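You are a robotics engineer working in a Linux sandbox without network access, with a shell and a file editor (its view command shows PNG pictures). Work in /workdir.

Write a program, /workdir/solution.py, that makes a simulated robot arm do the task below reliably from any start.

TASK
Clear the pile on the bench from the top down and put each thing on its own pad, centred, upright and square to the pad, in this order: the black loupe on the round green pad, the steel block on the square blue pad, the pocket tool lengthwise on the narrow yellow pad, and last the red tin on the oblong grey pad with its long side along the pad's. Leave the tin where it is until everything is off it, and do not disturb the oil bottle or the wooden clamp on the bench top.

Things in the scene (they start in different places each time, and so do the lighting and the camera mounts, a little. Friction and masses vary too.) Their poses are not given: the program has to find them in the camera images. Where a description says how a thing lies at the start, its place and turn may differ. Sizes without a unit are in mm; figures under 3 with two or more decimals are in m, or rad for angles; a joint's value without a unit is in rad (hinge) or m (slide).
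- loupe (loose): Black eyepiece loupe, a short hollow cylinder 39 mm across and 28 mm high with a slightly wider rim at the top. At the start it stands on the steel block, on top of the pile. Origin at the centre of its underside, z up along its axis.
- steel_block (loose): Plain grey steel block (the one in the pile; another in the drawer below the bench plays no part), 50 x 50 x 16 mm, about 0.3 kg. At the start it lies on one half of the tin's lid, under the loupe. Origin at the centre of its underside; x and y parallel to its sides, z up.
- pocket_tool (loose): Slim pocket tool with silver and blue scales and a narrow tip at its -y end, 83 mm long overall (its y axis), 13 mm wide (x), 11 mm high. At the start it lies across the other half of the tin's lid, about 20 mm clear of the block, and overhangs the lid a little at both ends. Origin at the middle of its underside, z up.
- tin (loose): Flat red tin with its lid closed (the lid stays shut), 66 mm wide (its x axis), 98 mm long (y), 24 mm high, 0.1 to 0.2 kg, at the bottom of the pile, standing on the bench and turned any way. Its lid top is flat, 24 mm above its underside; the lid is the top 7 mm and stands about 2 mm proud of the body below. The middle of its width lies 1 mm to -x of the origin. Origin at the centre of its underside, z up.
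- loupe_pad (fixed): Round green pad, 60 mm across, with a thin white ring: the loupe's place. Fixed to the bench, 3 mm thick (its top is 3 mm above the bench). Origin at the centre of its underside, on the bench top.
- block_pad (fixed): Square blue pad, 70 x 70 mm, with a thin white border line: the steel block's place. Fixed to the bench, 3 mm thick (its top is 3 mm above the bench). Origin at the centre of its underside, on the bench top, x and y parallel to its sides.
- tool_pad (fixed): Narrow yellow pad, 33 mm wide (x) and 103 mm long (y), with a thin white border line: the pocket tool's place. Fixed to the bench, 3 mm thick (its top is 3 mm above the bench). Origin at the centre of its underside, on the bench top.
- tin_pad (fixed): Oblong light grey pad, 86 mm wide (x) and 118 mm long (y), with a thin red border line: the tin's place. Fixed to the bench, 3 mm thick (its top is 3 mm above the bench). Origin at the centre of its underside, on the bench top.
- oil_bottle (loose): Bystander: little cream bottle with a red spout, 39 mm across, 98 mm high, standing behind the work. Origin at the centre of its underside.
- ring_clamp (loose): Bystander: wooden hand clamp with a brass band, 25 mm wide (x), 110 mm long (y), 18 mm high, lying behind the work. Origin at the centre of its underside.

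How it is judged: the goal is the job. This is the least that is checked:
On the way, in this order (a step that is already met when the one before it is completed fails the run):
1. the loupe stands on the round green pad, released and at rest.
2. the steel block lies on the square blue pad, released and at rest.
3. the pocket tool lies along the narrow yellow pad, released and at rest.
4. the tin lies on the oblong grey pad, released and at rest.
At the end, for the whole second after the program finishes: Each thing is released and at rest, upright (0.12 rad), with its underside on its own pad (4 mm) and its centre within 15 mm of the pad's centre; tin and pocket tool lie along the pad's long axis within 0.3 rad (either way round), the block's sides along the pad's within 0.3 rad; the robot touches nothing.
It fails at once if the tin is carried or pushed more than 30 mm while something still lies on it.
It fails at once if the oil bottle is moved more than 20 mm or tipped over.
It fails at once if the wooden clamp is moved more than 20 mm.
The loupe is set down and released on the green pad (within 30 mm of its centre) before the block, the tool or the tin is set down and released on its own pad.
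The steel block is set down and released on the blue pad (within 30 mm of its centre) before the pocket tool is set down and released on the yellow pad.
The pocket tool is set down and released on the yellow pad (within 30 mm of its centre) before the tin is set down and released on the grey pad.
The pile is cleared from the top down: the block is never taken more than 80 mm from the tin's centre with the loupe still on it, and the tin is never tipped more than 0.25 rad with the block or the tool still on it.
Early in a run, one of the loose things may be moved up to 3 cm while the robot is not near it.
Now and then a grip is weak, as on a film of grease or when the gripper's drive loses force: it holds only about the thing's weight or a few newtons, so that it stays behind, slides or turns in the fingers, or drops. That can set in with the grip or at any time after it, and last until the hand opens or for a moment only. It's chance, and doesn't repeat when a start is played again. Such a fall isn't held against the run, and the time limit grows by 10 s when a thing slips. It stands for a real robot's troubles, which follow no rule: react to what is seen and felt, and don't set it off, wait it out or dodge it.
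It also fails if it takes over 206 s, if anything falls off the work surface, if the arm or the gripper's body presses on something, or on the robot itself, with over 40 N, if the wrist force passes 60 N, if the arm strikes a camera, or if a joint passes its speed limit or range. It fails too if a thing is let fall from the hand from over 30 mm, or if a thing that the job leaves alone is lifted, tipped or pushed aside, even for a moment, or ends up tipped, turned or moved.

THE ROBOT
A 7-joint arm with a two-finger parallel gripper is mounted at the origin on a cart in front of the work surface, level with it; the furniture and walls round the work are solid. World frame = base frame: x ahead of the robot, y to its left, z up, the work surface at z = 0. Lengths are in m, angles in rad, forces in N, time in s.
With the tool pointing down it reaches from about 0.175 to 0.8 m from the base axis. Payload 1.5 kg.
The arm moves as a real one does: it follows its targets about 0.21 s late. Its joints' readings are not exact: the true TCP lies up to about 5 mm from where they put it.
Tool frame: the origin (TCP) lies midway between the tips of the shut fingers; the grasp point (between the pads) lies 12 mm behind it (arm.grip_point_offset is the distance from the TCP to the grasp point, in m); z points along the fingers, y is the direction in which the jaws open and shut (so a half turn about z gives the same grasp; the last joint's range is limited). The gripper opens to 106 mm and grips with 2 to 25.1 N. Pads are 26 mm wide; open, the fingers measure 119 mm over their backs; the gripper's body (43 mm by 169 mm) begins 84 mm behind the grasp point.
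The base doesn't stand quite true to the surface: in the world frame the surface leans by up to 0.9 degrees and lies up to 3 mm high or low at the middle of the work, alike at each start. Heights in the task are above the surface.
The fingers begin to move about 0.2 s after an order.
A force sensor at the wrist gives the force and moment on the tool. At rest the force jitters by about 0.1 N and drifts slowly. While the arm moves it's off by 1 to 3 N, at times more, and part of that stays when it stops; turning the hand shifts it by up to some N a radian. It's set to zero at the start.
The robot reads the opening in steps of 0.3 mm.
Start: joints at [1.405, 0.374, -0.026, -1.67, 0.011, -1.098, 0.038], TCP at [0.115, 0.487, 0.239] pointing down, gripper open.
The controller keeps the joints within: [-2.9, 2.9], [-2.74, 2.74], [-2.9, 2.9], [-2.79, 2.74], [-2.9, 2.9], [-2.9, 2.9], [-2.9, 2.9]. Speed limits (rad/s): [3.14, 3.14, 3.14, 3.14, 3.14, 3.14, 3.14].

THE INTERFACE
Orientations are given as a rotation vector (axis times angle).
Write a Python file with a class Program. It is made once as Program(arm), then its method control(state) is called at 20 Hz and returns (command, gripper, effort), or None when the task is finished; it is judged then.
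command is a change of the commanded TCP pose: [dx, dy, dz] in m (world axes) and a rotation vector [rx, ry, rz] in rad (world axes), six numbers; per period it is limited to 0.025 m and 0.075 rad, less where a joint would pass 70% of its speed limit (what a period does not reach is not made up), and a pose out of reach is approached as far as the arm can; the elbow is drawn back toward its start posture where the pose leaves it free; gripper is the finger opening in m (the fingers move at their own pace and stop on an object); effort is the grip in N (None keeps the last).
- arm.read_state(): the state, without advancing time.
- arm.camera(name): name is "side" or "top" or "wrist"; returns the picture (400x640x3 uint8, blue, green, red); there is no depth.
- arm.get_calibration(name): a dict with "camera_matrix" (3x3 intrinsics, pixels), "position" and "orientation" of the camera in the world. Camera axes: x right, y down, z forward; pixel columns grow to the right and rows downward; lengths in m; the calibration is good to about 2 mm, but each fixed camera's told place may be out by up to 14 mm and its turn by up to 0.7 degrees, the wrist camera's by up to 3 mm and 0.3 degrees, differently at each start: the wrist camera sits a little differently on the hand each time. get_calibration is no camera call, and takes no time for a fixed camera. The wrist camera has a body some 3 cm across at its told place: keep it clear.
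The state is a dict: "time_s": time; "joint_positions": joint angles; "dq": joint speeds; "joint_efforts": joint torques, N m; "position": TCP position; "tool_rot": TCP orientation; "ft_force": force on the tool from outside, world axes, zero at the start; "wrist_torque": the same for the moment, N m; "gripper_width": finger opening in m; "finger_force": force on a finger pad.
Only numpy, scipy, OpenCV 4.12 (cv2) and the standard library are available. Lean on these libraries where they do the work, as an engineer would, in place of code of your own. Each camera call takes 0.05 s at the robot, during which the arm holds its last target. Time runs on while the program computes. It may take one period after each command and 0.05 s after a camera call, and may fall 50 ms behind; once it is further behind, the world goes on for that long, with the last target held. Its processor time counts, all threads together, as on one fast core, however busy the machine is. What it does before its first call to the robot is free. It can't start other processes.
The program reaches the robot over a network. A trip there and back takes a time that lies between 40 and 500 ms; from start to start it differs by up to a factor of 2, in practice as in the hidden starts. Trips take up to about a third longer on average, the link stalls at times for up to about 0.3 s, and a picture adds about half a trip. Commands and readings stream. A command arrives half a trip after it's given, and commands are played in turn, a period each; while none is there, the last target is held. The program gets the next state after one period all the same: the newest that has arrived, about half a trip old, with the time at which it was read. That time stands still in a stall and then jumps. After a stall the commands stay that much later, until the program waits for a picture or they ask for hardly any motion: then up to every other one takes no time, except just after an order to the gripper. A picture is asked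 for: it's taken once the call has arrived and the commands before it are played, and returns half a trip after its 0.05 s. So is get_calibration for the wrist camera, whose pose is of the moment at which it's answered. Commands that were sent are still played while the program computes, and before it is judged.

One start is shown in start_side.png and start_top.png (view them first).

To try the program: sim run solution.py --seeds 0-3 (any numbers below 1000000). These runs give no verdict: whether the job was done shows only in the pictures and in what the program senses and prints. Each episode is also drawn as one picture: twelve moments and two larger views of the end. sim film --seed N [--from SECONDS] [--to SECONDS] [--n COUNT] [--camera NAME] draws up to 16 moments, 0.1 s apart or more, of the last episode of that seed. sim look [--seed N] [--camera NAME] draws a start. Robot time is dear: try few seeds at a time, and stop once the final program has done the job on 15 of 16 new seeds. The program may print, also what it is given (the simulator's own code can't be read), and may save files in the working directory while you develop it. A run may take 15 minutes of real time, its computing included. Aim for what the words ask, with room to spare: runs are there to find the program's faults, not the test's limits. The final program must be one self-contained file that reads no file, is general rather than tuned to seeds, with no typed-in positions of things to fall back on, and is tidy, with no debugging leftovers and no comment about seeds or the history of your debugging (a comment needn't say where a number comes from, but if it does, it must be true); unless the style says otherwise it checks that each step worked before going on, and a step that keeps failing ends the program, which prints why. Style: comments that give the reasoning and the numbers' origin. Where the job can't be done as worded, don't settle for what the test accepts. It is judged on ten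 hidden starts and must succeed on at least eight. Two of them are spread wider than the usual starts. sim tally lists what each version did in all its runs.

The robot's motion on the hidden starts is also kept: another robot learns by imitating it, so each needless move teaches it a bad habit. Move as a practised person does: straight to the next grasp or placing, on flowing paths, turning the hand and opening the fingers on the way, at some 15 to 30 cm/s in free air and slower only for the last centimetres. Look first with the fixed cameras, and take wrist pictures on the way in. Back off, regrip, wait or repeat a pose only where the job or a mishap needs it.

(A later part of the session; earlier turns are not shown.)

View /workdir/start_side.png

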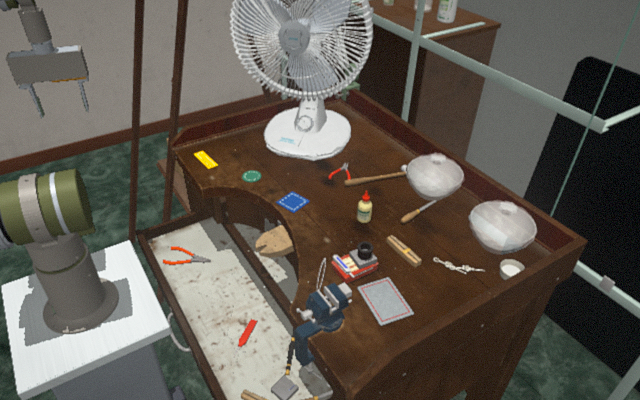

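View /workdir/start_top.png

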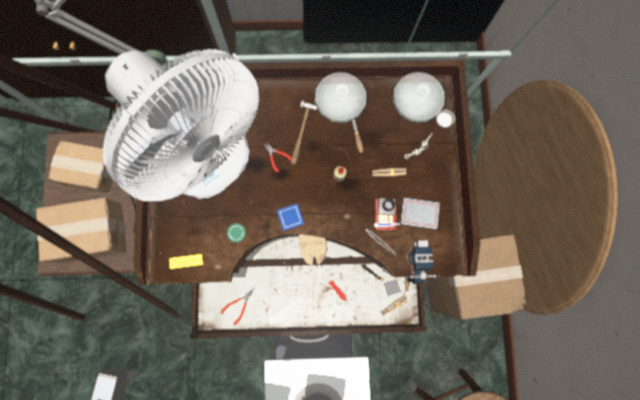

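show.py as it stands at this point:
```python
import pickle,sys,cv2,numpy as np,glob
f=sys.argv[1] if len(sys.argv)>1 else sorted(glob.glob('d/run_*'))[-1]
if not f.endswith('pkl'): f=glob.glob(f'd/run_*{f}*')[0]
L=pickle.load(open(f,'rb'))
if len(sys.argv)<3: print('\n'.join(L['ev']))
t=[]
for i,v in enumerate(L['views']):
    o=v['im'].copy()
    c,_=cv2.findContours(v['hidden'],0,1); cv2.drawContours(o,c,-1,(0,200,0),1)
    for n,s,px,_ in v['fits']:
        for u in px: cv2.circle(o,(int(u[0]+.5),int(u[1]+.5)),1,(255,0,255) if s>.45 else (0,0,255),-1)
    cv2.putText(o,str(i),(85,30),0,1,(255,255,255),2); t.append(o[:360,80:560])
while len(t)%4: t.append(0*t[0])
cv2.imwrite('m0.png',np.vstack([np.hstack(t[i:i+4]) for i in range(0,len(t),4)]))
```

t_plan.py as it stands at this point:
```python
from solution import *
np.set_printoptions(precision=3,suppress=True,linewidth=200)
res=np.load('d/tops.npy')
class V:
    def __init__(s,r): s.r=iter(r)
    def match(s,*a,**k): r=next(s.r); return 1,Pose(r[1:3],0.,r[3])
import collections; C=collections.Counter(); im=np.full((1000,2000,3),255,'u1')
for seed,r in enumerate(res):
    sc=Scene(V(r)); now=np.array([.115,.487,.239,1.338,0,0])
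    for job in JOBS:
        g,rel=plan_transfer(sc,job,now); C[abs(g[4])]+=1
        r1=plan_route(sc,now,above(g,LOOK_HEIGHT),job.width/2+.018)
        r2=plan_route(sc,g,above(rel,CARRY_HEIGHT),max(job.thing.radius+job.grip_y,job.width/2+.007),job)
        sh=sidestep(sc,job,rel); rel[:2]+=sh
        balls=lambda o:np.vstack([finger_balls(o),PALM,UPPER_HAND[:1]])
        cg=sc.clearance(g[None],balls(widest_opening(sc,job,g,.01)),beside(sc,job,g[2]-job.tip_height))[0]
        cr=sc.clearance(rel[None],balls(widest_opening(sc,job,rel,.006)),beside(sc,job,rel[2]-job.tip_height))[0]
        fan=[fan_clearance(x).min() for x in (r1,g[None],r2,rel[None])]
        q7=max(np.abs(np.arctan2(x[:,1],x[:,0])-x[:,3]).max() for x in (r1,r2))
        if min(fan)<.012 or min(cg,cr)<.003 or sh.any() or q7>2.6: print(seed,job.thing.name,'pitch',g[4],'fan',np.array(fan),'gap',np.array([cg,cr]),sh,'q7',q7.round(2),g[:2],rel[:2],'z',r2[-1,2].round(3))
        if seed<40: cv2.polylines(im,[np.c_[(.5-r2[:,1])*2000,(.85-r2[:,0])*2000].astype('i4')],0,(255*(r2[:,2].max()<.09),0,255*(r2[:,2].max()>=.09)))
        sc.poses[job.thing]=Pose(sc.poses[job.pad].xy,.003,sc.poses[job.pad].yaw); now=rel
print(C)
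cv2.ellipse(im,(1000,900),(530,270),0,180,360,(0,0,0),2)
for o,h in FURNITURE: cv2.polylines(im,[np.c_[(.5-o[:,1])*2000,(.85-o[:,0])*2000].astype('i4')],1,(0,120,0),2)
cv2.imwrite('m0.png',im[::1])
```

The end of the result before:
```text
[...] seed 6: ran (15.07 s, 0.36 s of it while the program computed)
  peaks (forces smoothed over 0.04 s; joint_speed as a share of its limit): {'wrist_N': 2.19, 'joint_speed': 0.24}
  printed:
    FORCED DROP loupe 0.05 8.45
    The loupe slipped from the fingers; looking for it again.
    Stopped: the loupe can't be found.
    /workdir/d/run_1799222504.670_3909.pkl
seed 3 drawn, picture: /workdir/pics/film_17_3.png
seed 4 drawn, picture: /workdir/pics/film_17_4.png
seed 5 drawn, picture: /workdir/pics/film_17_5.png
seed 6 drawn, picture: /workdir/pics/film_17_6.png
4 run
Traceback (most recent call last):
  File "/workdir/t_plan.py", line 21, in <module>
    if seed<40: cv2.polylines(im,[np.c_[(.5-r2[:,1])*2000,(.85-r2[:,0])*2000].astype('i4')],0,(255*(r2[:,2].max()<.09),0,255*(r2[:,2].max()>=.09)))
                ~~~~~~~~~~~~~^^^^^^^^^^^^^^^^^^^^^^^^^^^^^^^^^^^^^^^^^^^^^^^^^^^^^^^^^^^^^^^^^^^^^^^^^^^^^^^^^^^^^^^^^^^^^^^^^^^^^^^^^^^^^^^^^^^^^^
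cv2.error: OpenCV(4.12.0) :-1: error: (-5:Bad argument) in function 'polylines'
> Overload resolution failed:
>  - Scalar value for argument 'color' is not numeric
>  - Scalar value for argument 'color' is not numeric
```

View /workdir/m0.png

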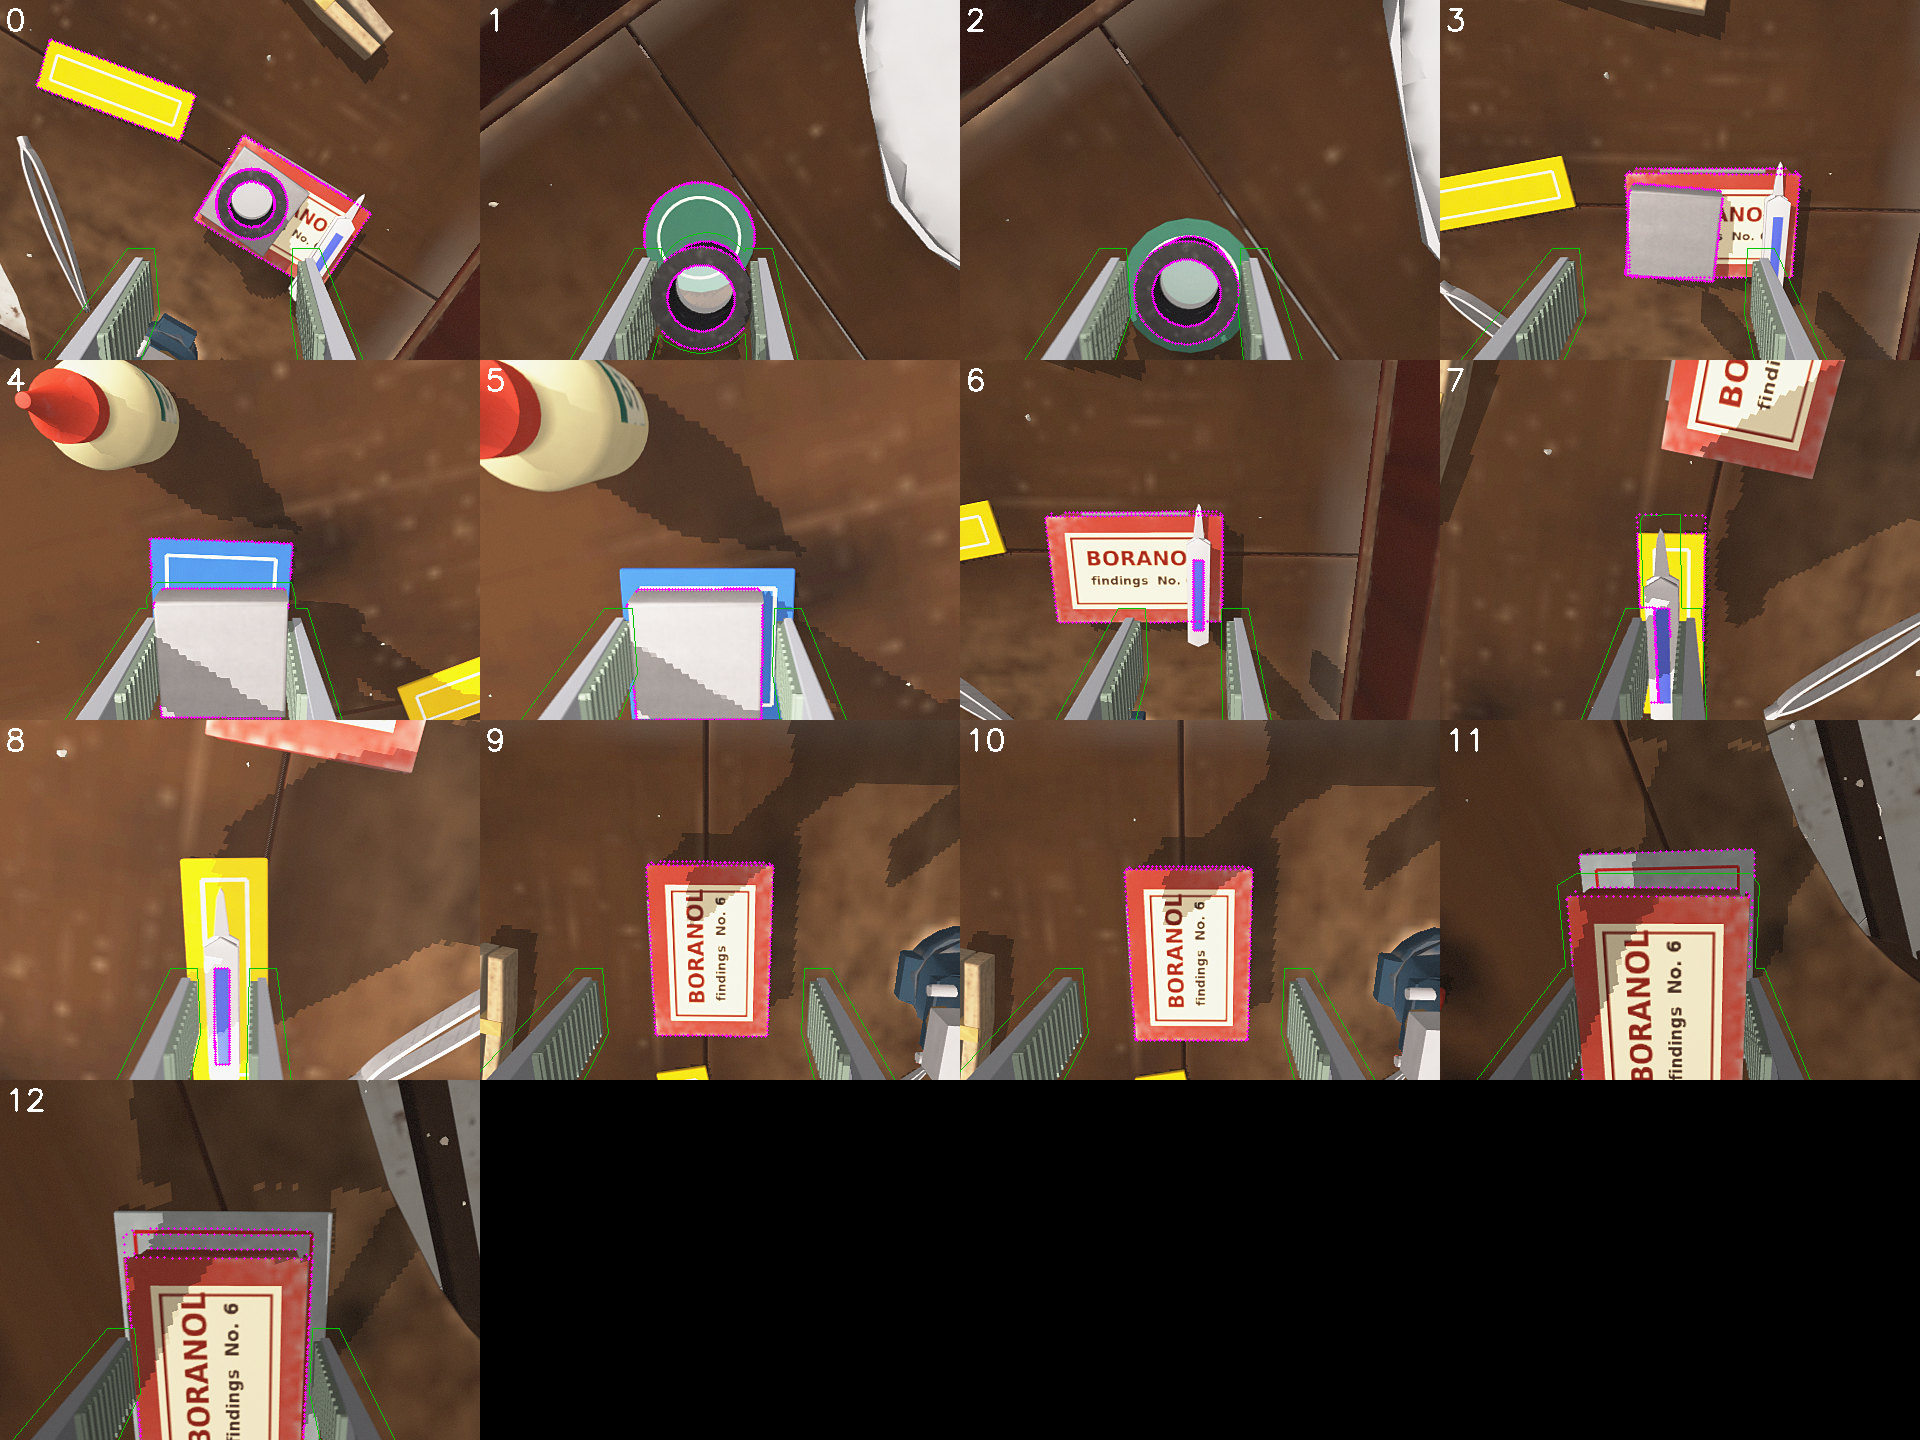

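```bash
cd /workdir; sed -i 's/(255\*(r2\[:,2\].max()<.09),0,255\*(r2\[:,2\].max()>=.09))/(255,0,0) if r2[:,2].max()<.09 else (0,0,255)/' t_plan.py; python3 t_plan.py; cp m0.png a.png
for k in 3913 3908 3909; do python3 show.py $k | tail -n +20; done;  python3 show.py 3910 | tail -14; cp m0.png b.png
python3 - <<'E'
import pickle,glob,cv2,numpy as np
t=[]
for k in (3913,3908,3909,3910):
    L=pickle.load(open(glob.glob(f'd/run_*{k}*')[0],'rb')); t.append(np.vstack([v['im'] for v in L['views'][-2:]]))
cv2.imwrite('m1.png',np.vstack([np.hstack(t[:2]),np.hstack(t[2:])]))
E
```

View /workdir/m1.png

View /workdir/a.png

```text
32 pocket tool pitch -0.24 fan [0.033 0.038 0.029 0.405] gap [0.082 0.004] [0.006 0.   ] q7 0.9 [0.579 0.285] [ 0.532 -0.33 ] z 0.109
32 tin pitch -0.36 fan [0.006 0.023 0.012 0.24 ] gap [0.044 0.078] [0. 0.] q7 1.74 [0.574 0.317] [ 0.666 -0.265] z 0.052
70 loupe pitch 0.0 fan [0.032 0.03  0.006 0.446] gap [0.014 0.016] [0. 0.] q7 0.7 [0.514 0.455] [ 0.54  -0.321] z 0.112
77 tin pitch -0.36 fan [0.005 0.015 0.005 0.31 ] gap [0.036 0.042] [0. 0.] q7 1.73 [0.583 0.314] [ 0.63  -0.328] z 0.052
102 tin pitch 0.0 fan [0.02  0.328 0.33  0.46 ] gap [0.098 0.003] [0.009 0.   ] q7 2.02 [ 0.645 -0.249] [ 0.552 -0.348] z 0.115
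Counter({np.float64(0.0): 370, np.float64(0.24): 45, np.float64(0.12): 42, np.float64(0.36): 23})
7.67 plan_route zmax 0.081 mid [ 0.596 -0.041  0.068] end [0.598 0.228 0.055] fan 0.026 14ms
10.35 plan_transfer loupe [ 0.597 -0.036  0.015  0.161  0.     0.   ] [0.598 0.228 0.015 0.161 0.    0.   ] fan [0.194 0.032] 12ms
10.35 plan_route zmax 0.085 mid [0.597 0.079 0.071] end [ 0.597 -0.036  0.085] fan 0.046 16ms
11.83 PICTURE 1 12.5667 target-pose [-0.0003 -0.     -0.0007 -0.0002  0.0011  0.0009] w 0.0601 F [-0.  -0.2 -0.2] ff 0.0
11.83   match grey pad 0.81 (0.6189,-0.0178,-0.0002,0.000) -> (0.6189,-0.0178,-0.0002,0.000) 40ms
11.83   fit grey pad 1.00 (0.6180,-0.0177,-0.0001,0.056) 52ms
11.83   fit grey pad 1.00 (0.6180,-0.0177,-0.0001,0.056) 40ms
11.83   fit grey pad 1.00 (0.6181,-0.0177,0.0000,0.056) 28ms
11.83   match loupe 0.71 (0.5973,-0.0358,0.0016,0.014) -> (0.6173,-0.0438,0.0016,0.014) 8ms
11.83   fit loupe 0.11 (0.6165,-0.0472,0.0016,0.119) 40ms
11.83   match loupe 0.71 (0.5973,-0.0358,0.0247,0.014) -> (0.6213,-0.0078,0.0247,0.014) 4ms
11.83   fit loupe 0.10 (0.6155,-0.0130,0.0247,0.029) 40ms
11.83   match loupe 0.71 (0.5973,-0.0358,0.0407,0.014) -> (0.6273,-0.0058,0.0407,0.014) 4ms
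11.83   fit loupe 0.14 (0.6219,-0.0051,0.0407,-0.051) 32ms
11.83 plan_transfer loupe [ 0.597 -0.036  0.015  0.161  0.     0.   ] [0.597 0.228 0.015 0.161 0.    0.   ] fan [0.194 0.033] 16ms
11.83 plan_route zmax 0.155 mid [ 0.598 -0.036  0.12 ] end [ 0.597 -0.036  0.155] fan 0.195 16ms
13.51 PICTURE 2 14.1917 target-pose [ 0.      0.0009  0.0003  0.001  -0.0003  0.0001] w 0.0601 F [-0.  -0.1 -0.4] ff 0.0
13.51   match loupe 0.71 (0.5973,-0.0358,0.0016,0.014) -> (0.6153,-0.0098,0.0016,0.014) 19ms
13.51   fit loupe 0.05 (0.6099,-0.0088,0.0016,-0.014) 28ms
13.51   match loupe 0.71 (0.5973,-0.0358,0.0247,0.014) -> (0.6173,0.0022,0.0247,0.014) 12ms
13.51   fit loupe 0.12 (0.6154,0.0048,0.0247,0.048) 31ms
13.51   match loupe 0.71 (0.5973,-0.0358,0.0407,0.014) -> (0.6233,-0.0098,0.0407,0.014) 12ms
13.51   fit loupe 0.07 (0.6210,-0.0096,0.0407,-0.050) 32ms
9.03 plan_transfer loupe [ 0.604 -0.316  0.015  0.554  0.     0.   ] [ 0.576 -0.396  0.015  0.554  0.     0.   ] fan [0.405 0.485] 16ms
9.03 plan_route zmax 0.085 mid [ 0.59  -0.356  0.071] end [ 0.604 -0.316  0.085] fan 0.409 20ms
10.50 PICTURE 2 11.0083 target-pose [ 0.0015  0.0025  0.0003  0.0037 -0.0008 -0.    ] w 0.0601 F [-0.2  0.3  0. ] ff 0.0
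10.50   match blue pad 0.76 (0.5790,-0.2760,0.0000,-0.224) -> (0.5990,-0.2780,0.0000,-0.224) 28ms
10.50   fit blue pad 0.84 (0.5965,-0.2782,-0.0032,-0.229) 48ms
10.50   fit blue pad 0.84 (0.5962,-0.2781,-0.0043,-0.230) 28ms
10.50   match loupe 0.46 (0.6036,-0.3163,-0.0028,0.072) -> (0.5596,-0.2983,-0.0028,0.072) 8ms
10.50   fit loupe 0.39 (0.5640,-0.2972,-0.0028,0.074) 36ms
10.50   match loupe 0.40 (0.6036,-0.3163,0.0181,0.072) -> (0.5676,-0.2963,0.0181,0.072) 4ms
10.50   fit loupe 0.31 (0.5723,-0.2951,0.0181,0.096) 32ms
10.50   match loupe 0.32 (0.6036,-0.3163,0.0341,0.072) -> (0.5756,-0.2963,0.0341,0.072) 8ms
10.50   fit loupe 0.29 (0.5714,-0.2972,0.0341,0.061) 24ms
10.50 plan_transfer loupe [ 0.604 -0.316  0.015  0.55   0.     0.   ] [ 0.593 -0.398  0.011  0.55   0.     0.   ] fan [0.405 0.477] 16ms
10.50 plan_route zmax 0.155 mid [ 0.603 -0.318  0.12 ] end [ 0.604 -0.316  0.155] fan 0.412 17ms
12.00 PICTURE 3 12.525 target-pose [-0.0007 -0.0014  0.0004 -0.0023  0.0002 -0.0006] w 0.0601 F [ 0.1  0.1 -0.1] ff 0.0
12.00   match loupe 0.61 (0.6036,-0.3163,-0.0028,0.072) -> (0.5576,-0.3003,-0.0028,0.072) 16ms
12.00   fit loupe 0.29 (0.5556,-0.3023,-0.0028,0.038) 24ms
12.00   match loupe 0.48 (0.6036,-0.3163,0.0181,0.072) -> (0.5676,-0.3003,0.0181,0.072) 12ms
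12.00   fit loupe 0.31 (0.5709,-0.2952,0.0181,0.053) 40ms
12.00   match loupe 0.49 (0.6036,-0.3163,0.0341,0.072) -> (0.4076,-0.2263,0.0341,0.072) 12ms
12.00   fit loupe 0.10 (0.4111,-0.2225,0.0341,0.061) 32ms
11.24 PICTURE 1 11.9 target-pose [-0.0007 -0.0002 -0.0009 -0.0005  0.0004  0.0018] w 0.0601 F [-0.1 -0.1  0.1] ff 0.0
11.24   match loupe 0.01 (0.6098,-0.1897,0.0026,0.061) -> (0.6138,-0.2837,0.0026,0.061) 12ms
11.24   match loupe 0.28 (0.6098,-0.1897,0.0251,0.061) -> (0.6378,-0.2897,0.0251,0.061) 4ms
11.24   fit loupe 0.23 (0.6400,-0.2867,0.0251,0.140) 28ms
11.24   match loupe 0.25 (0.6098,-0.1897,0.0411,0.061) -> (0.6398,-0.2797,0.0411,0.061) 4ms
11.24   fit loupe 0.25 (0.6421,-0.2745,0.0411,0.081) 28ms
11.24 plan_transfer loupe [ 0.61  -0.19   0.013  0.946  0.     0.   ] [0.522 0.39  0.015 0.946 0.    0.   ] fan [0.302 0.035] 16ms
11.24 plan_route zmax 0.153 mid [ 0.61  -0.19   0.119] end [ 0.61  -0.19   0.153] fan 0.302 20ms
12.82 PICTURE 2 13.5833 target-pose [ 0.0002  0.0011  0.0005  0.0011 -0.0003 -0.0004] w 0.0601 F [ 0.  -0.  -0.2] ff 0.0
12.82   match loupe 0.30 (0.6098,-0.1897,0.0026,0.061) -> (0.3998,-0.1077,0.0026,0.061) 16ms
12.82   fit loupe 0.20 (0.4037,-0.1066,0.0026,0.071) 34ms
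12.82   match loupe 0.70 (0.6098,-0.1897,0.0251,0.061) -> (0.4078,-0.1237,0.0251,0.061) 12ms
12.82   fit loupe 0.14 (0.4036,-0.1270,0.0251,0.134) 31ms
12.82   match loupe 0.69 (0.6098,-0.1897,0.0411,0.061) -> (0.4118,-0.1837,0.0411,0.061) 11ms
12.82   fit loupe 0.26 (0.4095,-0.1818,0.0411,0.072) 32ms
41.58   fit pocket tool 0.00 (0.5494,0.0622,-0.0030,-2.421) 4ms
41.58   match pocket tool 0.19 (0.5954,-0.0138,0.0203,0.092) -> (0.5534,0.0422,0.0203,-2.547) 156ms
41.58   fit pocket tool 0.00 (0.5534,0.0422,0.0203,-2.547) 0ms
41.58   match pocket tool 0.19 (0.5954,-0.0138,0.0147,0.092) -> (0.5534,0.0462,0.0147,-2.547) 152ms
41.58   fit pocket tool 0.00 (0.5534,0.0462,0.0147,-2.547) 0ms
41.58 plan_transfer pocket tool [ 0.595 -0.006 -0.002 -1.479  0.     0.   ] [ 6.530e-01 -1.440e-01  1.000e-03 -1.329e+00  0.000e+00  0.000e+00] fan [0.175 0.242] 12ms
41.58 plan_route zmax 0.138 mid [ 0.595 -0.007  0.103] end [ 0.595 -0.006  0.138] fan 0.176 16ms
43.26 PICTURE 13 43.8667 target-pose [ 0.0005 -0.0011  0.0005 -0.0006 -0.0003  0.0007] w 0.0349 F [ 0.2 -0.5 -0. ] ff 0.0
43.26   match pocket tool 0.23 (0.5954,-0.0138,-0.0030,0.092) -> (0.5434,0.0862,-0.0030,-0.536) 391ms
43.26   fit pocket tool 0.00 (0.5434,0.0862,-0.0030,-0.536) 0ms
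43.26   match pocket tool 0.23 (0.5954,-0.0138,0.0203,0.092) -> (0.5454,0.0802,0.0203,-0.536) 380ms
43.26   fit pocket tool 0.00 (0.5454,0.0802,0.0203,-0.536) 0ms
43.26   match pocket tool 0.23 (0.5954,-0.0138,0.0147,0.092) -> (0.5434,0.0822,0.0147,-0.536) 364ms
43.26   fit pocket tool 0.00 (0.5434,0.0822,0.0147,-0.536) 0ms
```

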